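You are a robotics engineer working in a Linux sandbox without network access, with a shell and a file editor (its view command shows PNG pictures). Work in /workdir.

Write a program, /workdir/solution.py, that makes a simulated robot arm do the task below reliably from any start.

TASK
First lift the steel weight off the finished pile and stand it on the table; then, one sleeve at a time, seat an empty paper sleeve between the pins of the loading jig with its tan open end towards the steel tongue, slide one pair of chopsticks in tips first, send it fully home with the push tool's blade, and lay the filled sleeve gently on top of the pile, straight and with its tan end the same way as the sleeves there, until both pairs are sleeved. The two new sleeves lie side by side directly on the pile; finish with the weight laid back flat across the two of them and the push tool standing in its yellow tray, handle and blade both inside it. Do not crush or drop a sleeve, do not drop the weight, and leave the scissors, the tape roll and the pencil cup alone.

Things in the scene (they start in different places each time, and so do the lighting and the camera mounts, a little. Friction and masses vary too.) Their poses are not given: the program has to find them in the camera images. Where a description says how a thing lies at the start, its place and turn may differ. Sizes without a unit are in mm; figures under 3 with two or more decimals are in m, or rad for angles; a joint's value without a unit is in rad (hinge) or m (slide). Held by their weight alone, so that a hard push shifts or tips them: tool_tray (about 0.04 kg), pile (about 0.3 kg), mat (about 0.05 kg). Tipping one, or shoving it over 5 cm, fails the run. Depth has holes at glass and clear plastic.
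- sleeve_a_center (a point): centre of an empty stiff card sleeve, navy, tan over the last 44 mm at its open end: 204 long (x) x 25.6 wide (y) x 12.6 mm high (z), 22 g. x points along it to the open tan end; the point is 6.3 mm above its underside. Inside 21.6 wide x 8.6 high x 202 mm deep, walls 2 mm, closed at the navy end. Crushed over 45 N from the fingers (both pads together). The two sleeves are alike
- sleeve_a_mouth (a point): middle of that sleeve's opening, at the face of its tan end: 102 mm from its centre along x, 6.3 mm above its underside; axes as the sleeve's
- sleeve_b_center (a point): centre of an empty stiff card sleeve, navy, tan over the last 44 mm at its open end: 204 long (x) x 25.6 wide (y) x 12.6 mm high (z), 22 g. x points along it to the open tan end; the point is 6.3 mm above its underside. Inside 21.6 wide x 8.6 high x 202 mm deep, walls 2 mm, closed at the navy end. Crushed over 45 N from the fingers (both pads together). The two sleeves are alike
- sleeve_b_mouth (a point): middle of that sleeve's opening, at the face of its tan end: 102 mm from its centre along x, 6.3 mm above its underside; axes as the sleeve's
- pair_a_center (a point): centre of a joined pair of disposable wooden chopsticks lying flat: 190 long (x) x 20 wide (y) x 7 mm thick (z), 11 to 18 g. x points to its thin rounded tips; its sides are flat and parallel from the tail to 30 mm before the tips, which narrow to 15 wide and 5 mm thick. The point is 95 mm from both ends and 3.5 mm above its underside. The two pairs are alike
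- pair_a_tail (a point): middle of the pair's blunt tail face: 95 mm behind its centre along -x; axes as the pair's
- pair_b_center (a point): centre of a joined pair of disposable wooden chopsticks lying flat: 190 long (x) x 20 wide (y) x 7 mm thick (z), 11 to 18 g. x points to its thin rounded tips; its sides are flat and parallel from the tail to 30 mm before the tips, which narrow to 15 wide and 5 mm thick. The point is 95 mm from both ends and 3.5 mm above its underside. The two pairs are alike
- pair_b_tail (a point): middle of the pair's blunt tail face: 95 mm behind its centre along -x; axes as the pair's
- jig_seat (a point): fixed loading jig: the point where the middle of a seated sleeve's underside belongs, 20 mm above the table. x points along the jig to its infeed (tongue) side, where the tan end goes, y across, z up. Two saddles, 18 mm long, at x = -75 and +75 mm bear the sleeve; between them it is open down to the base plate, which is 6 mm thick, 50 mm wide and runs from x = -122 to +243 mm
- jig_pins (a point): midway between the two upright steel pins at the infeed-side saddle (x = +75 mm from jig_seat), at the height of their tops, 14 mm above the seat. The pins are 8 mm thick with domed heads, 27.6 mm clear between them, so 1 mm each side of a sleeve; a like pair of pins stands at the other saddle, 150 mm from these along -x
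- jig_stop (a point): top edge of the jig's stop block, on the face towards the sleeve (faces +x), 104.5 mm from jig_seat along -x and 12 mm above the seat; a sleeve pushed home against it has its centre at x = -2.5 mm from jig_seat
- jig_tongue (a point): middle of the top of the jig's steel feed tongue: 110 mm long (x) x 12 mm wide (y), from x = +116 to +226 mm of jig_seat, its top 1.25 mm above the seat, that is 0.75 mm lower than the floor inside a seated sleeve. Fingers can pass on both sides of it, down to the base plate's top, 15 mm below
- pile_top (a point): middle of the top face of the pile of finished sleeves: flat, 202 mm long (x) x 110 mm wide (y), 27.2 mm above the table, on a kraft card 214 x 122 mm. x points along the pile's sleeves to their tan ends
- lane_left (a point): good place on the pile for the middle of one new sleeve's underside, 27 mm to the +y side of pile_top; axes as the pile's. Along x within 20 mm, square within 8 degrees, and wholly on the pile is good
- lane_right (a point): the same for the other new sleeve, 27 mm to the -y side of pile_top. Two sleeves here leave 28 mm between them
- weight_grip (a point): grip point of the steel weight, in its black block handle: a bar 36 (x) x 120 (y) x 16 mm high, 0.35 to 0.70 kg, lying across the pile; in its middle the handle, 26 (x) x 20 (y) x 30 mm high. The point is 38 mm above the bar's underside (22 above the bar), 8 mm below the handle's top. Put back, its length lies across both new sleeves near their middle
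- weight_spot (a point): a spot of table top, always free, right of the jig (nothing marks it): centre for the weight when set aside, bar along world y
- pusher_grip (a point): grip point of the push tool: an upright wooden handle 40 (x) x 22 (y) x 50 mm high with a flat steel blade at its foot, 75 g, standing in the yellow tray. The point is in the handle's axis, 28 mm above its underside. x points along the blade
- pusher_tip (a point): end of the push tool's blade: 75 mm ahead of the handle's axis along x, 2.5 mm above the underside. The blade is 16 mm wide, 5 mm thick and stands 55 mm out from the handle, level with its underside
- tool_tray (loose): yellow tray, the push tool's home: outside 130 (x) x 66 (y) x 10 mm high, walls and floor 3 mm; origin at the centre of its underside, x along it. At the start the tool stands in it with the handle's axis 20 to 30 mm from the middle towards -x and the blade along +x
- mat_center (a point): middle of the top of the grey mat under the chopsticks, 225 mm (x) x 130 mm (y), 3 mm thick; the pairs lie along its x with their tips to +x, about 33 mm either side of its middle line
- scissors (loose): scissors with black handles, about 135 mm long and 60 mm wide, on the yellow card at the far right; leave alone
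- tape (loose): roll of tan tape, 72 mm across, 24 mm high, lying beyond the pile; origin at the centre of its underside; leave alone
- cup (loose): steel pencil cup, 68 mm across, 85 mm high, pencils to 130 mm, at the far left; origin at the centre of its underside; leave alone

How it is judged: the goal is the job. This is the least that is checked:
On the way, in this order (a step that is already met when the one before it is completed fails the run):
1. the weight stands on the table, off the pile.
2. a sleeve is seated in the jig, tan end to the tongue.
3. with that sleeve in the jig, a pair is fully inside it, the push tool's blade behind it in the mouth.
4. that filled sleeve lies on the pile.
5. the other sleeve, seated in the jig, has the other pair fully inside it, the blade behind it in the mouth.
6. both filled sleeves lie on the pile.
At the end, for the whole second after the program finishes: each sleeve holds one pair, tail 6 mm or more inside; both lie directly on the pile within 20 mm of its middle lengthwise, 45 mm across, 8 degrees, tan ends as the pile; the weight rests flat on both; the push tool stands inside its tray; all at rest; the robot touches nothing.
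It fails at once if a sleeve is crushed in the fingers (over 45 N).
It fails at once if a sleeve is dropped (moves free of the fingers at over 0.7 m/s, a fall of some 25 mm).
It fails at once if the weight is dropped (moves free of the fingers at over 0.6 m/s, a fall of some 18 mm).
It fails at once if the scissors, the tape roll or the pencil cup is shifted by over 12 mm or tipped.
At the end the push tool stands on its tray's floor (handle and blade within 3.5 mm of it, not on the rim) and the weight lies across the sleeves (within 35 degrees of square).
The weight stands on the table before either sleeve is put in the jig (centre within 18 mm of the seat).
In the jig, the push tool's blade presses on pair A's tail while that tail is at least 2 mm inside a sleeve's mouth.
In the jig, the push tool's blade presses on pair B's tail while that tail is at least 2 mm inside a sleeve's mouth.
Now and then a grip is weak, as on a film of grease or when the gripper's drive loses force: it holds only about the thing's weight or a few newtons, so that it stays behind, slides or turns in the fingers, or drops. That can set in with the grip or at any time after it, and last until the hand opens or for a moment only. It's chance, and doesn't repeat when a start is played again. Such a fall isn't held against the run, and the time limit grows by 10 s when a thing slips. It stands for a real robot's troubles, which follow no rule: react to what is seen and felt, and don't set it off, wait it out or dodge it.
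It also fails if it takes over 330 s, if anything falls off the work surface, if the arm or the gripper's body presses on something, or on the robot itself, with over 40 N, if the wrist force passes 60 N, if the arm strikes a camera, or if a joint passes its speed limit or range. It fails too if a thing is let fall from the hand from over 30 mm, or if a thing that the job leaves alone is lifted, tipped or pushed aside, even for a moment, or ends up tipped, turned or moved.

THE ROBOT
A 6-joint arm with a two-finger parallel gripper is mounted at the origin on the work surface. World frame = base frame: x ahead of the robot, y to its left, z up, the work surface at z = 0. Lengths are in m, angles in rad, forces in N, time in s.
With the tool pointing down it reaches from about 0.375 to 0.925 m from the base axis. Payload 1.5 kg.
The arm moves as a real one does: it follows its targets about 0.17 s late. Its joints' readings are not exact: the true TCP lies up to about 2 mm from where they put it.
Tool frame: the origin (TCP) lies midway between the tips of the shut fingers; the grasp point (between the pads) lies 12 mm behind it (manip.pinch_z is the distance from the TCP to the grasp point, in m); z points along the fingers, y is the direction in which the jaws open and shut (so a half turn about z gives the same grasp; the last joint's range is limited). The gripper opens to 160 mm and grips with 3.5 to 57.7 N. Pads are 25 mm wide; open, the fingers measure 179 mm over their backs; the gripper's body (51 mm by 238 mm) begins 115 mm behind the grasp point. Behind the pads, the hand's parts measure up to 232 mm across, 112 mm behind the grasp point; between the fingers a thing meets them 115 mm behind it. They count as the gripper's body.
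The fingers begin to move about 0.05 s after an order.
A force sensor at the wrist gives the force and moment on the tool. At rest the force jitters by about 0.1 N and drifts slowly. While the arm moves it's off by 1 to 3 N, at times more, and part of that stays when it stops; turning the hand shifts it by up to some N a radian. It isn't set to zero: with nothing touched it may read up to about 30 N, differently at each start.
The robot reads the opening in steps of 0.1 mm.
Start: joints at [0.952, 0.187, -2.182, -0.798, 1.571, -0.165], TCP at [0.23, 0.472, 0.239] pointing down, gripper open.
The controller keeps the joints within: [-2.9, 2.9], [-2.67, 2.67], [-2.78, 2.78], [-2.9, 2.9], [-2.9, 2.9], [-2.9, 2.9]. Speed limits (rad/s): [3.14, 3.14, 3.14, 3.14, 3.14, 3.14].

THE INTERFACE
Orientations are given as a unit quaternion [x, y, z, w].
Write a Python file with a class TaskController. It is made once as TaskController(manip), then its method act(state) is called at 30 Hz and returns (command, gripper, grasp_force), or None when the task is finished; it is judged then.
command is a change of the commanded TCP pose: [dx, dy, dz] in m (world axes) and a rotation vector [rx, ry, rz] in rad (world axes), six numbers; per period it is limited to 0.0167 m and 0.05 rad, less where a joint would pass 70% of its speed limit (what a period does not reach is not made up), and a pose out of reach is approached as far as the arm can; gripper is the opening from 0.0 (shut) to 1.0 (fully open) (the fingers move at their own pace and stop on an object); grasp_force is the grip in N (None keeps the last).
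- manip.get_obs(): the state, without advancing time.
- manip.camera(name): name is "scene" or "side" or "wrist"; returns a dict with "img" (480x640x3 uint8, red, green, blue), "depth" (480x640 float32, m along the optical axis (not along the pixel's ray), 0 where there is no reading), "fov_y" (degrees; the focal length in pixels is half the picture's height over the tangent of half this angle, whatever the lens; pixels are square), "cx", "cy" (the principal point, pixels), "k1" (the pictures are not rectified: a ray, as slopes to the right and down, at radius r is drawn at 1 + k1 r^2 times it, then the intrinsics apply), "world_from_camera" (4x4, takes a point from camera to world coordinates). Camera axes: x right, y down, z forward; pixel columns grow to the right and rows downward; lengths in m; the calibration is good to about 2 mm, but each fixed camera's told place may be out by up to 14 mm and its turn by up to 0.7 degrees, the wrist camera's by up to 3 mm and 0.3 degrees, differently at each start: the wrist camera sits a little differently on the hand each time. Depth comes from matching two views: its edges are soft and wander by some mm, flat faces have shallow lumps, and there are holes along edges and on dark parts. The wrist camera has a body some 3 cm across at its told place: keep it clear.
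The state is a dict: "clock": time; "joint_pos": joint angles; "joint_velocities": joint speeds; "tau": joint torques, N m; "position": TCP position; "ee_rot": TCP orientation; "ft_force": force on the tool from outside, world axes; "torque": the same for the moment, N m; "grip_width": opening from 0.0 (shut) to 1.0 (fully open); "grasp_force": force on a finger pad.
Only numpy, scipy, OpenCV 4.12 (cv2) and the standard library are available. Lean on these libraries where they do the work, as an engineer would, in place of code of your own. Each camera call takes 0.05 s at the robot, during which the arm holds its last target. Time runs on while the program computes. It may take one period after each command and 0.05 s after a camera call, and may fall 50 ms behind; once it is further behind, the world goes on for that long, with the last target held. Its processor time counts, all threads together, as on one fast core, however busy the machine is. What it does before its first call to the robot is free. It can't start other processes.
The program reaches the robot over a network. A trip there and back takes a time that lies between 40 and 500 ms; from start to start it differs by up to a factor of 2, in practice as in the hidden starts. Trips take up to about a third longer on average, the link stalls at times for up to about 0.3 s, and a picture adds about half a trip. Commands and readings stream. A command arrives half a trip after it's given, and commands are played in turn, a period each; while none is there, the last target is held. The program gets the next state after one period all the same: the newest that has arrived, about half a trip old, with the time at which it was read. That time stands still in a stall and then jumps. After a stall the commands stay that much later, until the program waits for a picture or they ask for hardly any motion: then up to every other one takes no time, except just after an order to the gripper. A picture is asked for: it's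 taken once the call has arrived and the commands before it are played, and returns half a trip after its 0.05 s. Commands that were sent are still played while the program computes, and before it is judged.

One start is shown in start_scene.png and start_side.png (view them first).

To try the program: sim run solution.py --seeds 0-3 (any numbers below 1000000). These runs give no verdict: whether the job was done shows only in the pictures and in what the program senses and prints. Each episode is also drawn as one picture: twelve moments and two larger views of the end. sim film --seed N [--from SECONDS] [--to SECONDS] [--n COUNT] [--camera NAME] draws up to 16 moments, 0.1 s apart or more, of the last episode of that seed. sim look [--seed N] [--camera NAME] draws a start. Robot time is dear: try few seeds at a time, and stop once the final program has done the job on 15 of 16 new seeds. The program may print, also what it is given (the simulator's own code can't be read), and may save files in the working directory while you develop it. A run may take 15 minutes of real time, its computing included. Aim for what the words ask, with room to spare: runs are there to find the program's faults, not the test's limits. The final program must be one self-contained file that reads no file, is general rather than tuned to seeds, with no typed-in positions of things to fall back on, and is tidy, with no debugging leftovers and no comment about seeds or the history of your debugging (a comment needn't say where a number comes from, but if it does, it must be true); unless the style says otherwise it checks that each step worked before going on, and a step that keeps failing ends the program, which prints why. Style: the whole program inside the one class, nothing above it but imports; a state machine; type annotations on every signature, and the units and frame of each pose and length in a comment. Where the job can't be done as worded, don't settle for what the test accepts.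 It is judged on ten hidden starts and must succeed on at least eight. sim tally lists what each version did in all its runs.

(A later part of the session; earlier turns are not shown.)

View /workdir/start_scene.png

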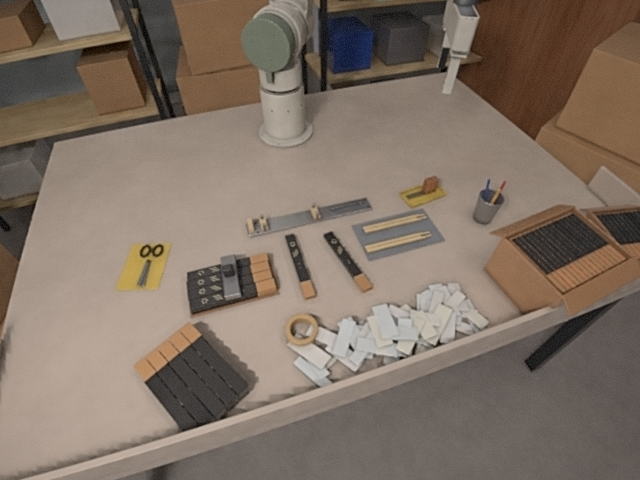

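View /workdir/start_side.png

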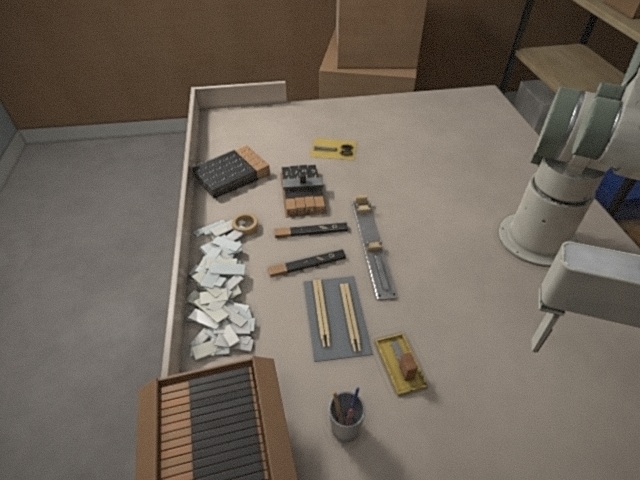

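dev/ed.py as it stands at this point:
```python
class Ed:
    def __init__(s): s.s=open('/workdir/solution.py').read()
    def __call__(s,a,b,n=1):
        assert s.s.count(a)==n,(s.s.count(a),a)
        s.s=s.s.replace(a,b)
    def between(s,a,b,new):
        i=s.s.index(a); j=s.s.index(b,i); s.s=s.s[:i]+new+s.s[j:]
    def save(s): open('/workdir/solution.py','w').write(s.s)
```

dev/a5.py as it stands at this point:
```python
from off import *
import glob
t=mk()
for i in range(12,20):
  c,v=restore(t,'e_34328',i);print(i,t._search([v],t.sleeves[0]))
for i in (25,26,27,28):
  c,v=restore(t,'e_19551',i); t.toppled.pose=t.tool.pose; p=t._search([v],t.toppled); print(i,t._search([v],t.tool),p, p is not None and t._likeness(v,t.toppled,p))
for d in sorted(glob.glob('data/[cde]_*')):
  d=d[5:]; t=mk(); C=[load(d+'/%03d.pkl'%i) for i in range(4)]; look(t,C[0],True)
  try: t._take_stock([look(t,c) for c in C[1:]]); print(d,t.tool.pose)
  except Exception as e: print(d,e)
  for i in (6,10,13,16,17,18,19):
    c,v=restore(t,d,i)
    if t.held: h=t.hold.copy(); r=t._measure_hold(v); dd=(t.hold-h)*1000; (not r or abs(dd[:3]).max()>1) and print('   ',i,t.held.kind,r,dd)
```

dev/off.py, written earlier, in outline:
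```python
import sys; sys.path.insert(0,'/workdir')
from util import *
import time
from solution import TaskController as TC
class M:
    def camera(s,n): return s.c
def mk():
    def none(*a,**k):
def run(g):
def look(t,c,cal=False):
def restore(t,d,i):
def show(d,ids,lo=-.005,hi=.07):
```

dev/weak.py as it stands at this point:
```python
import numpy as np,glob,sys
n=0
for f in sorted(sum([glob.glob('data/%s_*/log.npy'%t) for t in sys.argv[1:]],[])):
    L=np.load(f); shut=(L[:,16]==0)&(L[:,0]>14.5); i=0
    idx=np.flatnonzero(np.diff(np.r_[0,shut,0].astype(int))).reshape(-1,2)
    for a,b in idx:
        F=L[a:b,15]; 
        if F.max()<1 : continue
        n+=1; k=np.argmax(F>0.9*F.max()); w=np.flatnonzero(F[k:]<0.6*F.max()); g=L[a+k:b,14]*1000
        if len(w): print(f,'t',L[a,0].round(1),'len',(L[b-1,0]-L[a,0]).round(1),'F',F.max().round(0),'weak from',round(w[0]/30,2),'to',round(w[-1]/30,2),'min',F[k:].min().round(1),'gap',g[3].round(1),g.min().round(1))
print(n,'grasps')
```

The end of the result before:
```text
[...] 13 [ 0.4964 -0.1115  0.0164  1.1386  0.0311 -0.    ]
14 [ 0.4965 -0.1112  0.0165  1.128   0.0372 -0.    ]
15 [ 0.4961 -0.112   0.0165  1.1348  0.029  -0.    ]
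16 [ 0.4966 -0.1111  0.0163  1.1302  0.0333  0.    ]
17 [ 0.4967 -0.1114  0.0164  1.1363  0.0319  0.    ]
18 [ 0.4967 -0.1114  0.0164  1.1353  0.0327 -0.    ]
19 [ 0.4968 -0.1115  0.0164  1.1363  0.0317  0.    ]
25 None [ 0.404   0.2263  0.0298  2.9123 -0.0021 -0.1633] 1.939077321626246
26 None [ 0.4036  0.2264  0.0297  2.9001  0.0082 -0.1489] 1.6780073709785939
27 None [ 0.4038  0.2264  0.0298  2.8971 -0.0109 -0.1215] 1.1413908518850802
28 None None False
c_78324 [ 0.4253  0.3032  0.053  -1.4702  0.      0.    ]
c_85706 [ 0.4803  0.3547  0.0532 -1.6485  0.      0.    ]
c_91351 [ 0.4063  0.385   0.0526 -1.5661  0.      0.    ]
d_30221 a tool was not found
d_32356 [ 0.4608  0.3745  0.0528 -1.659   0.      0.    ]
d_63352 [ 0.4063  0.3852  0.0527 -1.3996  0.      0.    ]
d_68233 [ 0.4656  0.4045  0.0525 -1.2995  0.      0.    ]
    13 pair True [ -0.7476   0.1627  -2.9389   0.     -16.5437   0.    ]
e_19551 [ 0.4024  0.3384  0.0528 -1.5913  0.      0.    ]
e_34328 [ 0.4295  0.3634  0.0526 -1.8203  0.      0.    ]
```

```bash
cd /workdir/dev; python3 - <<'E'
from ed import Ed
e=Ed()
e('''            tan = self._warmth(view, pose, (0.065, 0.092), 0.007)
            return (tan - self._warmth(view, pose, (-0.04, 0.05), 0.008)) / 0.15
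''','''            tan, *navy = [self._warmth(view, pose, x, 0.008)
                          for x in ((0.060, 0.098), (0.030, 0.056), (-0.096, -0.075))]
            return (tan - max(navy)) / 0.15
''')
e("float(np.median(np.log(colour[..., 0] / colour[..., 2])))","float(np.mean(np.log(colour[..., 0] / colour[..., 2])))")
e("np.linspace(*x, 12), np.array([-y, y])","np.linspace(*x, 24), np.array([-y, y])")
e('''        if excess > 0.005:  # something adjoins one end, such as the jig's stop
            shifts = [min(shifts, key=abs)]
''','''        if excess > 0.005 and part.kind == "sleeve":  # something adjoins one end: go by the tan
            shifts = [max(shifts, key=lambda x: max(
                self._likeness(view, part, self._offset(pose, x, yaw=yaw)) for yaw in (0, np.pi)))]
        elif excess > 0.005:
            shifts = [min(shifts, key=abs)]
''')
e.save()
E
python3 a5.py | head -9; python3 -c "
from off import *
import glob
t=mk()
for d in sorted(glob.glob('data/d_*')):
  d=d[5:]
  for i in range(5,46):
    try: c,v=restore(t,d,i)
    except Exception: break
    if t.held or t.tool.pose is None: continue
    for p in t.sleeves+t.pairs[min(t.cycle,1):]:
      if np.abs(t._relative(t._viewpoint(p.pose),v.hand)[:4]).max()<.004:
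        q=t._recognise(v,p,p.pose); print(d,i,p.kind,None if q is None else (round(t._likeness(v,p,q),2),round(t._warmth(v,q,(-.05,.01),.005),2),round(t._relative(p.pose,q)[0]*1000,1)),end=' | ')
  print()
"
cd ..; python3 dev/mk.py f '' "dict(weight=[None,1.5],sleeve=[1.7,None,1.9,None,None,2.3],pair=[None,4.6],tool=[1.3,None,None,None,4.0])"; time sim run dev/wrapped.py --seeds 9-10 > dev/out_f.txt; grep -v 'press\|jig d\|hold.*True' dev/out_f.txt
```

```text
12 [ 0.4967 -0.1107  0.0164  1.1371  0.032  -0.    ]
13 [ 0.4964 -0.1115  0.0164  1.1386  0.0311 -0.    ]
14 [ 0.4965 -0.1112  0.0165  1.128   0.0372 -0.    ]
15 [ 0.4961 -0.112   0.0165  1.1348  0.029  -0.    ]
16 [ 0.4966 -0.1111  0.0163  1.1302  0.0333  0.    ]
17 [ 0.4967 -0.1114  0.0164  1.1363  0.0319  0.    ]
18 [ 0.4967 -0.1114  0.0164  1.1353  0.0327 -0.    ]
19 [ 0.4968 -0.1115  0.0164  1.1363  0.0317  0.    ]
25 None [ 0.404   0.2263  0.0298  2.9123 -0.0021 -0.1633] 1.939077321626246
d_30221 13 sleeve (2.66, -0.08, np.float64(-0.5)) | d_30221 15 sleeve (2.95, -0.08, np.float64(0.5)) | d_30221 16 pair (4.48, 0.19, np.float64(0.7)) | d_30221 18 pair (2.18, 0.19, np.float64(-0.6)) | d_30221 25 sleeve (2.97, -0.08, np.float64(-0.9)) | d_30221 27 sleeve (2.84, -0.07, np.float64(-0.5)) | d_30221 28 sleeve (2.7, -0.07, np.float64(0.7)) | d_30221 30 sleeve (2.97, -0.08, np.float64(-0.1)) | d_30221 31 pair (4.65, 0.19, np.float64(-0.1)) | d_30221 33 pair (2.1, 0.2, np.float64(-1.5)) | d_30221 40 sleeve (2.98, -0.08, np.float64(-0.8)) | d_30221 42 sleeve (2.89, -0.08, np.float64(-0.3)) | 
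d_32356 9 sleeve (2.68, -0.07, np.float64(-0.5)) | d_32356 11 sleeve (2.75, -0.07, np.float64(0.2)) | d_32356 12 pair (4.36, 0.19, np.float64(1.3)) | d_32356 14 pair (2.19, 0.19, np.float64(-1.4)) | d_32356 21 sleeve (2.75, -0.07, np.float64(0.7)) | d_32356 23 sleeve (2.71, -0.07, np.float64(-0.7)) | d_32356 24 sleeve (2.75, -0.07, np.float64(0.2)) | d_32356 26 sleeve (2.78, -0.07, np.float64(-0.4)) | d_32356 27 pair (4.55, 0.19, np.float64(-0.1)) | d_32356 29 pair (2.44, 0.19, np.float64(-1.8)) | d_32356 36 sleeve (2.8, -0.07, np.float64(0.9)) | d_32356 38 sleeve (2.74, -0.07, np.float64(-1.1)) | 
d_63352 9 sleeve (2.76, -0.07, np.float64(0.2)) | d_63352 11 sleeve (2.6, -0.08, np.float64(0.6)) | d_63352 12 pair (4.46, 0.19, np.float64(0.3)) | d_63352 14 pair (2.21, 0.17, np.float64(-1.2)) | d_63352 21 sleeve (2.61, -0.07, np.float64(0.7)) | d_63352 23 sleeve (2.64, -0.07, np.float64(-0.0)) | d_63352 24 sleeve (2.78, -0.07, np.float64(-0.6)) | d_63352 26 sleeve (2.61, -0.07, np.float64(0.8)) | d_63352 27 pair (4.53, 0.2, np.float64(0.7)) | d_63352 29 pair (2.13, 0.16, np.float64(-1.8)) | d_63352 36 sleeve (2.62, -0.07, np.float64(0.9)) | d_63352 38 sleeve (2.64, -0.07, np.float64(-0.4)) | 
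d_68233 9 sleeve (2.71, -0.07, np.float64(0.6)) | d_68233 11 sleeve (2.7, -0.06, np.float64(0.1)) | d_68233 12 pair (4.49, 0.18, np.float64(0.2)) | d_68233 14 pair (2.39, 0.18, np.float64(-0.3)) | d_68233 21 sleeve (2.68, -0.07, np.float64(-0.5)) | d_68233 23 sleeve (2.62, -0.07, np.float64(-0.1)) | d_68233 24 sleeve (2.75, -0.06, np.float64(1.1)) | d_68233 26 sleeve (2.66, -0.06, np.float64(0.4)) | d_68233 27 pair (4.48, 0.18, np.float64(1.9)) | d_68233 29 pair (2.21, 0.18, np.float64(-1.8)) | d_68233 36 sleeve (2.66, -0.06, np.float64(-0.2)) | d_68233 38 sleeve (2.63, -0.07, np.float64(0.2)) | 
seed 9: ran (301.57 s, 1.06 s of it while the program computed)
  peaks (forces smoothed over 0.04 s; joint_speed as a share of its limit): {'wrist_N': 19.85, 'joint_speed': 0.69}
  printed:
    DIR /workdir/dev/data/f_34328
       8.1 #4 mount [0.5 1.3 0.  0.6 0.  0. ] jig [ 439.9 -143.5   20.  1617.9    0.     0. ] park [ 460. -342.]
       15.2 #5 z fix -2.1
    15.2 s: next is 'park weight'
       17.1 #6 locate weight [ 590.6 -265.    43.1    3.7    0.3   -0. ] d [ 1.  -0.4  0.2  6.5  0.3 -0. ]
       25.6 #8 locate weight [ 460.3 -342.4   16.     4.1    1.8   -0. ] d [ 0.3 -0.4  0.   0.4  1.8 -0. ]
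    25.6 s: next is 'measure jig'
    27.9 s: next is 'seat sleeve'
       30.1 #10 locate sleeve [621.7 -45.8  12.6  83.7   0.6  -0. ] d [ 0.7  0.1 -0.1 -5.2  0.6 -0. ]
       34.0 #10 INJECT drop
    34.5 s: 'seat sleeve' failed: the sleeve slipped out of the fingers
       37.9 #12 locate sleeve [ 496.3 -111.5   16.3 1168.4   30.     0. ] d [  26.3  -42.2  -16.3 -346.2   30.     0. ]
    40.5 s: weak grip on the sleeve, gripping again
       46.6 #14 locate sleeve [ 439.2 -141.1   32.5 1623.1    0.7    0. ] d [ 0.4  0.5 -0.6  3.5  0.7  0. ]
    46.6 s: next is 'insert pair'
       49.0 #15 locate pair [ 569.9  262.     9.8 1733.     0.3   -0. ] d [ 0.5  0.1  0.2 -4.6  0.3 -0. ]
       61.1 #17 locate pair [  434.2   -19.8    28.8 -1521.4    -6.8    -0. ] d [-1.1  0.  -1.3  0.6 -6.8 -0. ]
    61.1 s: next is 'push home'
       63.4 #18 locate tool [  429.6   363.     52.9 -1813.6   -10.5     0. ] d [  0.5   0.7   0.  -10.4 -10.5   0. ]
       67.1 #18 INJECT drop
    67.7 s: 'push home' failed: the tool slipped out of the fingers
       71.2 #20 locate tool [  431.    244.     50.  -1694.8    -5.1     0. ] d [ -57.4    4.   -20.  -132.2   -5.1    0. ]
    pair pushed 12.9 mm into the sleeve
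    83.5 s: next is 'stow tool'
       90.9 #25 locate tool [  429.3   363.9    52.9 -1800.2    -5.1    -0. ] d [-0.3  0.3  0.   3.1 -5.1 -0. ]
    90.9 s: next is 'lay sleeve'
       94.6 #26 locate sleeve [ 439.7 -146.2   32.5 1618.8    0.5   -0. ] d [-0.5  0.5 -0.1 -0.8  0.5 -0. ]
       98.7 #26 INJECT drop
    99.3 s: 'lay sleeve' failed: the sleeve slipped out of the fingers
       100.8 #28 locate sleeve [ 611.1 -232.2   39.8 1670.8    0.3   -0. ] d [ 0.1  0.4  7.2 -3.5  0.3 -0. ]
    the fall may have shaken the pair loose
    100.8 s: next is 'seat sleeve'
       101.4 #29 locate sleeve [ 611.2 -231.9   39.8 1670.8    1.     0. ] d [ 0.3 -0.1 -0.   0.1  0.7  0. ]
       109.6 #31 locate sleeve [ 439.7 -141.2   32.6 1621.8    0.1    0. ] d [ 0.2  0.1 -0.5  2.2  0.1  0. ]
    109.6 s: next is 'push home'
       113.2 #32 locate tool [  429.6   364.3    52.9 -1807.6    -3.5     0.1] d [-0.4  0.2 -0.  -7.5  1.6  0.1]
    pair pushed 12.9 mm into the sleeve
    126.4 s: next is 'stow tool'
       133.8 #37 locate tool [  429.7   364.1    52.9 -1807.7    -8.1    -0. ] d [-0.6  0.5  0.  -4.5 -8.1 -0. ]
    133.8 s: next is 'lay sleeve'
       137.4 #38 locate sleeve [ 439.8 -146.1   32.5 1619.9    0.9    0. ] d [-0.1  0.5 -0.1  0.4  0.9  0. ]
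       146.4 #40 locate sleeve [ 614.  -233.9   39.8 1675.1    0.2   -0. ] d [-0.1 -0.4  0.1  0.8  0.2 -0. ]
    146.4 s: next is 'seat sleeve'
       148.6 #41 locate sleeve [612.4  31.2  12.5 100.4   0.7   0. ] d [ 1.3 -0.2  0.   4.7  0.7  0. ]
       153.3 #41 INJECT drop
       153.8 #42 hold sleeve False d [0. 0. 0. 0. 0. 0.] lat 
    153.8 s: 'seat sleeve' failed: the sleeve is askew in the fingers
    154.1 s: 'seat sleeve' failed: the sleeve slipped out of the fingers
       155.8 #43 locate sleeve [ 436.2 -142.5   36.6 1619.2    0.  -468.5] d [  -1.     4.1    4.    -0.6    0.  -468.5]
       167.5 #45 locate sleeve [ 439.4 -141.2   32.5 1618.8   -0.3    0. ] d [ 0.2  0.  -0.6 -0.7 -0.3  0. ]
    167.5 s: next is 'insert pair'
       170.1 #46 locate pair [ 629.7  292.1   10.  1784.7    0.9   -0. ] d [-0.3  0.4  0.4 -4.9  0.9 -0. ]
       176.9 #47 INJECT drop
    193.7 s: 'insert pair' failed: the pair catches on the sleeve
       207.8 #49 locate pair [ 630.1  293.3   10.  1789.2    1.3    0. ] d [ 0.8 -0.6  0.2 -0.7  2.7  2.7]
       219.9 #51 locate pair [  434.2   -21.6    29.  -1521.3    -7.3     0. ] d [ 0.2 -0.1 -1.1  0.8 -7.3  0. ]
    219.9 s: next is 'push home'
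       222.2 #52 locate tool [  429.5   363.9    52.9 -1808.6    -9.7     0. ] d [ 0.3 -0.2 -0.  -0.9 -1.6  0. ]
    pair pushed 12.7 mm into the sleeve
    235.3 s: next is 'stow tool'
       242.7 #57 locate tool [  429.4   364.1    53.  -1802.2    -5.1     0. ] d [-0.5  0.3  0.1  1.1 -5.1  0. ]
    242.7 s: next is 'lay sleeve'
       246.3 #58 locate sleeve [ 439.  -146.    32.6 1620.1   -0.    -0. ] d [-0.1  1.1 -0.   0.6 -0.  -0. ]
       254.9 #60 locate sleeve [ 560.1 -239.8   39.7 1673.7    0.1   -0. ] d [-0.5 -0.3  0.  -0.5  0.1 -0. ]
    254.9 s: next is 'return weight'
       257.2 #61 locate weight [ 460.2 -342.2   16.     6.     0.7    0. ] d [-0.1  0.2 -0.   1.9 -1.1 -0. ]
       261.0 #61 INJECT drop
    261.5 s: 'return weight' failed: the weight slipped out of the fingers
    a sleeve has shifted under the weight
    264.8 s: next is 'park weight'
       268.0 #64 locate weight [ 521.4 -274.3   39.   -95.1 -391.    99.5] d [ -63.4  -27.4    3.  -196.8 -391.    99.5]
       277.0 #66 locate weight [ 460.2 -342.4   16.   -94.8    1.6   -0. ] d [ 0.2 -0.4 -0.1  0.2  1.6 -0. ]
    277.0 s: next is 'lay sleeve'
       279.4 #67 locate sleeve [ 571.5 -237.9   39.7 1722.3    0.2    0. ] d [  0.7 -11.5   0.   48.5   0.   -0. ]
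       287.0 #69 locate sleeve [ 560.2 -240.    39.7 1677.     0.4    0. ] d [-0.6 -0.3  0.   2.8  0.4  0. ]
    287.0 s: next is 'return weight'
       289.4 #70 locate weight [ 460.1 -342.3   16.   -93.1    2.4    0. ] d [-0.1  0.1 -0.   1.7  0.7 -0. ]
       298.1 #72 locate weight [ 586.9 -236.8   55.7  102.3    0.8   -0. ] d [ 0.2 -0.3 -0.  -1.2  0.8 -0. ]
    300.1 s: next is 'done'
seed 10: ran (188.82 s, 0.88 s of it while the program computed)
  peaks (forces smoothed over 0.04 s; joint_speed as a share of its limit): {'wrist_N': 46.82, 'joint_speed': 0.69}
  printed:
    DIR /workdir/dev/data/f_19551
       8.2 #4 mount [ 2.6 -1.8  0.  -0.2  0.   0. ] jig [ 421.4  -98.2   20.  1517.7    0.     0. ] park [ 392. -296.]
       15.0 #5 z fix 0.4
    15.0 s: next is 'park weight'
       16.9 #6 locate weight [ 535.  -259.4   43.2   51.5    0.7    0. ] d [-0.6  0.3 -0.  -1.2  0.7  0. ]
       25.4 #8 locate weight [ 392.3 -296.3   16.    55.6    1.6    0. ] d [ 0.3 -0.3  0.   4.1  1.6  0. ]
    25.4 s: next is 'measure jig'
    27.4 s: next is 'seat sleeve'
       29.5 #10 locate sleeve [643.  -36.8  12.5 150.1   0.1   0. ] d [ 0.2  0.2  0.1 -2.4  0.1  0. ]
       33.5 #10 INJECT drop
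    34.0 s: 'seat sleeve' failed: the sleeve slipped out of the fingers
       37.4 #12 locate sleeve [ 486.3  -78.    28.8 1119.4   37.4   -0. ] d [  21.2  -48.5   -3.8 -316.8   37.4   -0. ]
       45.1 #14 locate sleeve [ 420.5  -95.4   32.5 1516.6    0.3   -0. ] d [ 0.1  0.3 -0.6 -3.5  0.3 -0. ]
    45.1 s: next is 'insert pair'
       47.4 #15 locate pair [ 529.2  272.6    9.8 1612.2   -0.7    0. ] d [ 1.2  0.8  0.3  0.1 -0.7  0. ]
       59.5 #17 locate pair [  428.     23.5    28.7 -1619.3    -6.     -0. ] d [ 1.4  0.1 -1.4  2.1 -6.  -0. ]
    59.5 s: next is 'push home'
       61.6 #18 locate tool [  400.9   336.7    52.9 -1732.1    -6.9     0. ] d [ 1.5  0.1  0.4  3.6 -6.9  0. ]
       65.3 #18 INJECT drop
       65.8 #19 hold tool False d [0. 0. 0. 0. 0. 0.] lat 
    65.8 s: 'push home' failed: the tool is askew in the fingers
    65.9 s: 'push home' failed: the tool slipped out of the fingers
       67.9 #20 locate tool [  441.    220.8    49.8 -1677.7     1.      0. ] d [-17.    3.2 -20.2 -56.9   1.    0. ]
    pair pushed 11.9 mm into the sleeve
    80.2 s: next is 'stow tool'
       87.2 #25 locate tool [  404.4   335.4    52.9 -1802.3    -5.6    -0. ] d [  0.1   1.2  -0.  -17.5  -5.6  -0. ]
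    87.2 s: next is 'lay sleeve'
       90.8 #26 locate sleeve [ 419.8  -99.7   32.5 1519.9   -0.     0. ] d [ 0.9  1.8 -0.1 -0.3 -0.   0. ]
    93.1 s: weak grip on the sleeve, gripping again
       95.7 #26 INJECT drop
    96.2 s: 'lay sleeve' failed: the sleeve slipped out of the fingers
       98.0 #27 locate sleeve [ 564.5 -250.2   39.7 1645.7    0.6   -0. ] d [  1.6   1.5   7.1 -10.1   0.6  -0. ]
    the fall may have shaken the pair loose
    98.0 s: next is 'seat sleeve'
       98.6 #28 locate sleeve [ 564.4 -250.3   39.8 1644.5    1.1   -0. ] d [-0.   0.2  0.  -1.2  0.5  0. ]
       107.2 #30 locate sleeve [ 420.6  -95.9   32.5 1520.8   -0.1   -0. ] d [-0.4  0.2 -0.6  0.7 -0.1 -0. ]
    107.2 s: next is 'push home'
       110.6 #31 locate tool [  404.3   335.6    52.9 -1793.7    -7.2     0. ] d [-0.2 -0.2 -0.   8.6 -1.6  0.1]
    122.6 s: 'push home' failed: the push met no resistance
       130.2 #35 locate tool [  404.5   337.2    52.9 -1794.1   -10.3     0. ] d [ -0.4   0.1   1.4  -1.1 -10.3   0. ]
    132.8 s: weak grip on the tool, gripping again
    pair pushed 13.1 mm into the sleeve
    144.0 s: next is 'stow tool'
       151.0 #40 locate tool [  404.1   337.4    53.  -1794.3     3.7    -0. ] d [-0.5  0.2 -0.1 -7.2  3.7 -0. ]
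    151.0 s: next is 'lay sleeve'
       154.6 #41 locate sleeve [ 420.9  -99.6   32.5 1520.     0.4    0. ] d [ 0.5  0.7 -0.1 -0.2  0.4  0. ]
       163.7 #43 locate sleeve [ 567.  -253.1   39.8 1656.2    0.6    0. ] d [-0.8 -0.2  0.1  0.8  0.6  0. ]
    163.7 s: next is 'seat sleeve'
       165.9 #44 locate sleeve [608.1  30.   12.6 142.6   0.3   0. ] d [ 0.6 -0.3  0.1 -1.5  0.3  0. ]
       170.5 #44 INJECT drop
       171.0 #45 hold sleeve False d [0. 0. 0. 0. 0. 0.] lat 
    171.0 s: 'seat sleeve' failed: the sleeve is askew in the fingers
    171.1 s: 'seat sleeve' failed: the sleeve slipped out of the fingers
       172.8 #46 locate sleeve [ 417.2  -96.3   36.7 1519.5    1.  -468.1] d [  -1.2    4.9    4.1   -1.1    1.  -468.1]
    180.9 s: 'seat sleeve' failed: missed the sleeve
       184.3 #47 locate sleeve [ 418.1  -96.    37.  1521.1    1.9 1102.3] d [   0.4   -1.    -0.1    1.8    0.1 1570.3]
    184.3 s: 'seat sleeve' failed: the sleeve leans too steeply
       185.8 #48 locate sleeve [ 418.   -96.2   37.3 1522.2    1.7 1095.3] d [-0.2  0.3  0.   0.7  0.9 -7. ]
    185.8 s: 'seat sleeve' failed: the sleeve leans too steeply
       187.4 #49 locate sleeve [ 417.9  -96.    37.4 1522.4   -2.3 1086.8] d [ 0.2  0.2 -0.   3.6 -1.7 -8.5]
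    187.4 s: 'seat sleeve' failed: the sleeve leans too steeply
    giving up: 'seat sleeve' keeps failing
seed 9 drawn, picture: /workdir/pics/film_22_9.png
seed 10 drawn, picture: /workdir/pics/film_22_10.png
2 run

real	4m29.281s
user	0m0.025s
sys	0m0.008s
```

```bash
cd /workdir/dev; python3 weak.py f; grep -n -B3 -A3 'no resistance' out_f.txt; grep -A6 '176.9' out_f.txt; python3 -c "
from off import *
import glob
from scipy.optimize import least_squares
np.set_printoptions(precision=1)
L=np.load('data/f_19551/log.npy'); m=(L[:,0]>173)&(L[:,0]<181); print(np.c_[L[m,0],(L[m,6:11]-L[m,1:6])*1000,L[m,11:14],L[m,14]*1000][::12])
L=np.load('data/f_34328/log.npy'); m=(L[:,0]>156)&(L[:,0]<164); print(np.c_[L[m,0],(L[m,6:11]-L[m,1:6])*1000,L[m,11:14],L[m,14]*1000][::12])
m=(L[:,0]>176.5)&(L[:,0]<208); print(np.c_[L[m,0],L[m,3]*1000,(L[m,6:11]-L[m,1:6])*1000,L[m,11:14],L[m,14]*1000][::22])
S=[load(f[5:])['st'] for f in sorted(glob.glob('data/d_63352/0*.pkl'))]
Q=np.array([s['joint_pos'] for s in S]);P=np.array([s['position'] for s in S]);r=P[:,0]*np.cos(Q[:,0])+P[:,1]*np.sin(Q[:,0])
np.set_printoptions(precision=4)
for sg in(1,-1):
  a=Q[:,1];b=Q[:,1]+sg*Q[:,2]
  A=np.c_[np.ones(len(a)),np.sin(a),np.cos(a),np.sin(b),np.cos(b)]
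  for y in(r,P[:,2]): x=np.linalg.lstsq(A[1:],y[1:],rcond=None);print(sg,x[0],x[1])
print(Q.min(0),Q.max(0))
"
```

```text
data/f_19551/log.npy t 14.5 len 0.4 F 9.0 weak from 0.33 to 0.4 min 4.0 gap 0.4 0.4
data/f_19551/log.npy t 31.2 len 3.5 F 11.0 weak from 2.27 to 3.27 min 0.0 gap 25.5 0.4
data/f_19551/log.npy t 63.5 len 2.6 F 22.0 weak from 1.73 to 2.27 min 0.0 gap 21.9 0.4
data/f_19551/log.npy t 92.6 len 0.5 F 10.0 weak from 0.2 to 0.27 min 0.7 gap 25.5 25.5
data/f_19551/log.npy t 93.3 len 3.1 F 11.0 weak from 2.37 to 2.9 min 0.0 gap 25.5 0.7
data/f_19551/log.npy t 132.3 len 0.5 F 22.0 weak from 0.2 to 0.23 min 10.7 gap 21.9 21.9
data/f_19551/log.npy t 167.7 len 3.5 F 11.0 weak from 2.77 to 3.13 min 0.0 gap 25.5 2.2
data/f_34328/log.npy t 14.5 len 0.6 F 8.0 weak from 0.43 to 0.43 min 4.8 gap 0.4 0.4
data/f_34328/log.npy t 31.8 len 3.3 F 10.0 weak from 2.1 to 3.1 min 0.0 gap 25.5 0.4
data/f_34328/log.npy t 40.0 len 0.4 F 10.0 weak from 0.2 to 0.23 min 1.1 gap 25.7 25.5
data/f_34328/log.npy t 65.3 len 3.0 F 22.0 weak from 1.8 to 2.83 min 0.0 gap 21.9 0.4
data/f_34328/log.npy t 96.3 len 3.2 F 10.0 weak from 2.37 to 2.87 min 0.0 gap 25.5 0.4
data/f_34328/log.npy t 150.5 len 3.7 F 10.0 weak from 2.87 to 3.17 min 0.0 gap 25.5 0.4
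data/f_34328/log.npy t 171.8 len 34.6 F 15.0 weak from 4.9 to 5.23 min 0.0 gap 19.7 19.4
data/f_34328/log.npy t 259.0 len 3.0 F 30.0 weak from 1.9 to 2.83 min 0.0 gap 25.8 0.4
38 grasps
208-       117.6 #33 hold tool True d [0.6 0.3 0.3 0.  5.9 0. ] lat [-0.   0.3]
209-       117.6 #33 jig d [0.  0.2 0.  0.  0.  0. ]
210-       122.6 #33 press False of 29.1 went 29.1 in 4.8s Fmax [0.4 1.8 0.7]
211:    122.6 s: 'push home' failed: the push met no resistance
212-       125.7 #34 hold tool True d [-3.  -0.1 -0.3  0.  17.8  0. ] lat [0.  6.5]
213-       128.3 #34 press False of 5.8 went 5.8 in 1.9s Fmax [0.9 0.6 2.3]
214-       130.2 #35 locate tool [  404.5   337.2    52.9 -1794.1   -10.3     0. ] d [ -0.4   0.1   1.4  -1.1 -10.3   0. ]
       176.9 #47 INJECT drop
       193.7 #47 press True of 84.1 went 83.5 in 16.8s Fmax [ 0.6  3.6 11.2]
    193.7 s: 'insert pair' failed: the pair catches on the sleeve
       201.8 #48 hold pair True d [-0.2 -0.2 -2.   0.   2.8  0. ] lat [-0.   1.4]
       206.4 #48 press True of 5.5 went 3.8 in 3.5s Fmax [2.4 0.7 7.7]
       207.8 #49 locate pair [ 630.1  293.3   10.  1789.2    1.3    0. ] d [ 0.8 -0.6  0.2 -0.7  2.7  2.7]
       214.3 #50 hold pair True d [-0.5  0.  -0.6  0.  -6.1 -0. ] lat [-0.   1.8]
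[[173.    0.1  -0.3   0.8   0.4  -0.4   5.2  28.1  16.6  70.1]
 [173.4  11.5 -31.2  44.2   1.    4.9   5.3  28.1  15.8  37.7]
 [173.8   9.7 -22.6  19.3  -1.6  -2.9   5.   27.9  15.5  37.6]
 [174.2  11.6 -21.2  22.9  -0.1   0.7   5.3  28.   16.6  37.6]
 [174.6  10.8 -20.6  22.4  -0.1  -0.7   5.3  28.   16.3  37.6]
 [175.   10.6 -20.5  22.2  -0.   -1.    5.4  27.7  16.4  37.6]
 [175.4  10.6 -20.4  22.2  -0.   -1.1   5.2  27.9  16.4  37.6]
 [175.8  -0.1  -1.3   3.1  -0.   -0.1   5.4  27.9  16.4  37.6]
 [176.2   1.3  -7.9  17.8   0.7   0.7   5.2  28.3  16.6  37.6]
 [176.6  18.4 -11.5   7.7  -0.4  -5.3  -5.6  28.5  17.2  37.7]
 [177.   23.1 -12.9   4.2  -3.4  -1.7 -29.3  32.7  45.2  47.3]
 [177.4  23.3 -13.    3.9  -3.5  -1.4 -27.   32.4  39.6  47.6]
 [177.8  23.3 -13.    3.9  -3.5  -1.4 -26.9  32.4  39.4  47.6]
 [178.2  23.3 -13.    3.9  -3.5  -1.4 -27.   32.4  39.5  47.6]
 [178.6   0.    0.    0.    0.    0.  -26.9  32.5  39.5  47.6]
 [179.   -0.    0.   -0.   -0.   -0.  -27.   32.3  39.6  47.6]
 [179.4  -0.    0.   -0.    0.   -0.  -26.8  32.3  39.5  47.6]
 [179.8  -0.    0.   -0.    0.   -0.  -27.   32.5  39.5  47.6]
 [180.2   0.   -0.    0.    0.    0.  -26.9  32.4  39.4  47.6]
 [180.6  -0.    0.   -0.    0.   -0.  -26.9  32.3  39.4  47.6]]
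[[156.    0.9  -2.6   4.2   0.3  -0.3  -9.   -5.5 -12.8  66.7]
 [156.4  14.1 -32.4  46.5   0.7   6.   -8.8  -5.2 -13.7  37.6]
 [156.8   5.2 -16.9  14.9  -2.8  -3.6  -9.4  -5.4 -13.4  37.6]
 [157.2   6.4 -15.4  19.3  -0.4   1.5  -9.1  -5.7 -13.   37.6]
 [157.6   5.6 -14.6  18.7  -0.3  -0.5  -8.9  -5.8 -12.5  37.6]
 [158.    5.5 -14.5  18.6  -0.3  -0.8  -8.8  -5.6 -12.7  37.6]
 [158.4   5.4 -14.6  18.5  -0.5  -0.9  -8.8  -5.7 -12.8  37.6]
 [158.8  -1.   -2.6   7.4   0.    0.2  -8.8  -5.6 -12.8  37.6]
 [159.2  -2.9  -6.4  17.8   0.2  -0.4  -8.8  -5.7 -11.5  37.6]
 [159.6  -1.4  -0.2  -0.9  -0.2  -2.6  -8.8  -5.  -13.2  37.6]
 [160.    0.7  -0.1   1.    0.4   0.7  -8.2  -5.4 -12.3  25.5]
 [160.4   0.6  -0.  -11.1   0.3   0.8  -7.3  -6.2  -9.2  25.5]
 [160.8  -0.1  -0.5  -4.2  -0.4   1.7  -9.   -5.  -11.8  25.5]
 [161.2  -2.5  -0.4  -0.8  -4.6  -8.9  -9.6  -5.3 -14.   25.5]
 [161.6   0.6   0.3   2.5   0.2  -1.4  -8.1  -5.8 -12.6  25.5]
 [162.   -0.7  -0.   -0.5  -1.4  -2.7  -8.9  -5.5 -13.   25.5]
 [162.4   0.3  -0.3   0.2  -0.7  -1.1  -8.8  -5.8 -13.   25.5]
 [162.8   0.5  -0.3   0.3  -0.6  -0.9  -9.1  -5.6 -12.8  25.5]
 [163.2   0.5  -0.3   0.3  -0.6  -0.8  -8.9  -5.6 -12.9  25.5]
 [163.8   0.6  -0.1  10.3  -0.8  -0.3  -8.9  -5.8 -12.6  25.5]]
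[[ 176.5   36.2   -0.4    0.5    2.3    1.3    0.5  -10.4   -6.   -14.6   19.7]
 [ 177.4   25.1   -0.1    1.9    0.1   -0.2   -0.1   -9.7   -5.9  -12.8   23.8]
 [ 178.1   25.1   -0.3    9.     0.1    0.1    0.    -9.4   -5.6  -12.6   19.4]
 [ 178.8   25.1   -0.1    9.     0.2    0.     0.3   -9.8   -5.3  -10.7   19.4]
 [ 179.6   25.1   -0.1    9.     0.3    0.1    0.1   -9.5   -4.6   -7.8   19.4]
 [ 180.3   25.1   -0.2    9.     0.4    0.3    1.2   -9.8   -3.4   -2.9   19.4]
 [ 181.    25.1    0.3    1.1    0.4   -0.1    1.1   -9.9   -3.4   -2.6   19.4]
 [ 181.8   25.1    0.3    0.6    0.4    0.4    1.4   -9.8   -3.1   -2.5   19.4]
 [ 182.5   25.1    0.3    0.6    0.4    0.3    1.4   -9.8   -2.9   -2.4   19.4]
 [ 183.2   25.1    0.3    0.6    0.4    0.3    1.4   -9.9   -3.    -2.3   19.4]
 [ 184.    25.1    0.3    0.6    0.4    0.3    1.4   -9.8   -3.1   -2.4   19.4]
 [ 184.7   25.1    0.3    0.6    0.4    0.3    1.4   -9.9   -3.1   -2.3   19.4]
 [ 185.4   25.1    0.3    0.6    0.4    0.3    1.4   -9.8   -3.1   -2.2   19.4]
 [ 186.2   25.1    0.3    0.6    0.4    0.3    1.4   -9.8   -3.    -2.5   19.4]
 [ 186.9   25.1    0.3    0.6    0.4    0.3    1.4   -9.8   -3.    -2.5   19.4]
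 [ 187.6   25.1    0.3    0.6    0.4    0.3    1.4   -9.9   -2.9   -2.4   19.4]
 [ 188.4   25.1    0.3    0.6    0.4    0.3    1.4   -9.9   -3.    -2.4   19.4]
 [ 189.1   25.1    0.3    0.6    0.4    0.3    1.4   -9.9   -3.    -2.4   19.4]
 [ 189.8   25.1    0.3    0.6    0.4    0.3    1.4   -9.8   -2.9   -2.4   19.4]
 [ 190.6   25.1    0.3    0.6    0.4    0.3    1.4  -10.    -3.    -2.4   19.4]
 [ 191.3   25.1    0.3    0.6    0.4    0.3    1.4   -9.8   -3.    -2.4   19.4]
 [ 192.    25.1    0.3    0.6    0.4    0.3    1.4   -9.9   -3.    -2.5   19.4]
 [ 192.8   25.1    0.3    0.6    0.4    0.4    1.4   -9.9   -3.    -2.5   19.4]
 [ 193.5   25.1    0.4    0.     0.4    0.3    1.4  -10.    -2.9   -2.4   19.4]
 [ 194.2   25.1    0.4    0.     0.4   -0.3    1.4   -9.9   -3.1   -2.4   19.4]
 [ 195.    25.1    0.4    0.     0.4   -0.3    1.4   -9.8   -3.1   -2.3   19.4]
 [ 195.7   25.6    0.    -0.     0.    -0.     0.   -10.    -3.    -2.3   19.4]
 [ 196.4   25.6    0.9  -18.2   -0.    -1.9   -6.5  -10.2   -7.3   -6.8   19.4]
 [ 197.2   25.6    0.3  -18.6   -0.4   -0.5   -2.7   -9.7   -6.6   -9.4   19.4]
 [ 197.9   60.6   -2.4    0.4  -29.5    0.4    0.3   -9.5   -6.7  -13.3   19.4]
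 [ 198.6   64.2  -22.7  -23.    -2.2 -332.3    0.7   -9.3   -7.6  -11.3   19.4]
 [ 199.4   64.1  -23.8  -23.7   -2.2 -344.6    3.9   -9.9   -7.   -12.6   19.4]
 [ 200.1   64.1  -24.9  -24.2   -3.6 -344.6    6.1   -8.7   -5.2  -12.5   19.4]
 [ 200.8   64.   -21.   -19.2   -5.3 -264.5    1.8   -8.    -6.3  -11.6   19.4]
 [ 201.6   64.    -1.2   -0.3   -1.5   -0.    -1.4   -9.    -5.2  -13.2   19.4]
 [ 202.4   36.1    0.1   -0.    18.1    0.3   -0.    -8.7   -6.   -12.9   19.4]
 [ 203.2   10.7   -0.5    0.4    0.1    1.    -1.3   -8.8   -6.1  -12.5   19.4]
 [ 203.9   10.7   -0.2    0.    -0.3    0.2   -1.4   -9.    -5.8  -12.9   19.4]
 [ 204.7   10.7   -0.2    0.    -0.3    0.2   -1.4   -9.    -5.7  -12.9   19.4]
 [ 205.4    6.9   -0.5   -0.2    1.5    0.     0.1   -9.    -5.8  -13.1   19.4]
 [ 206.1    6.9    1.2    0.4   -0.    -0.    -0.2  -11.1   -6.4   -5.1   19.4]
 [ 206.8   40.    -0.9   -0.3  -33.     0.     0.2   -9.    -6.2  -12.8   32.1]
 [ 207.6   94.9   -1.6   12.2  -11.9   -1.9    1.7   -8.6   -7.7  -11.3   69.9]]
1 [0.0144 0.0811 0.6235 0.0111 0.3261] [0.0003]
1 [ 0.527  -0.6352 -0.2657 -0.1562  0.0661] [0.0026]
-1 [0.2028 0.4224 0.0041 0.3332 0.0008] [0.]
-1 [ 0.0616  0.0015  0.4235 -0.0006  0.3346] [0.]
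[-0.8819  0.0719 -2.5926 -1.7229  1.5665 -2.1248] [ 0.9518  0.7664 -1.8775 -0.4654  1.5759  2.0794]
```

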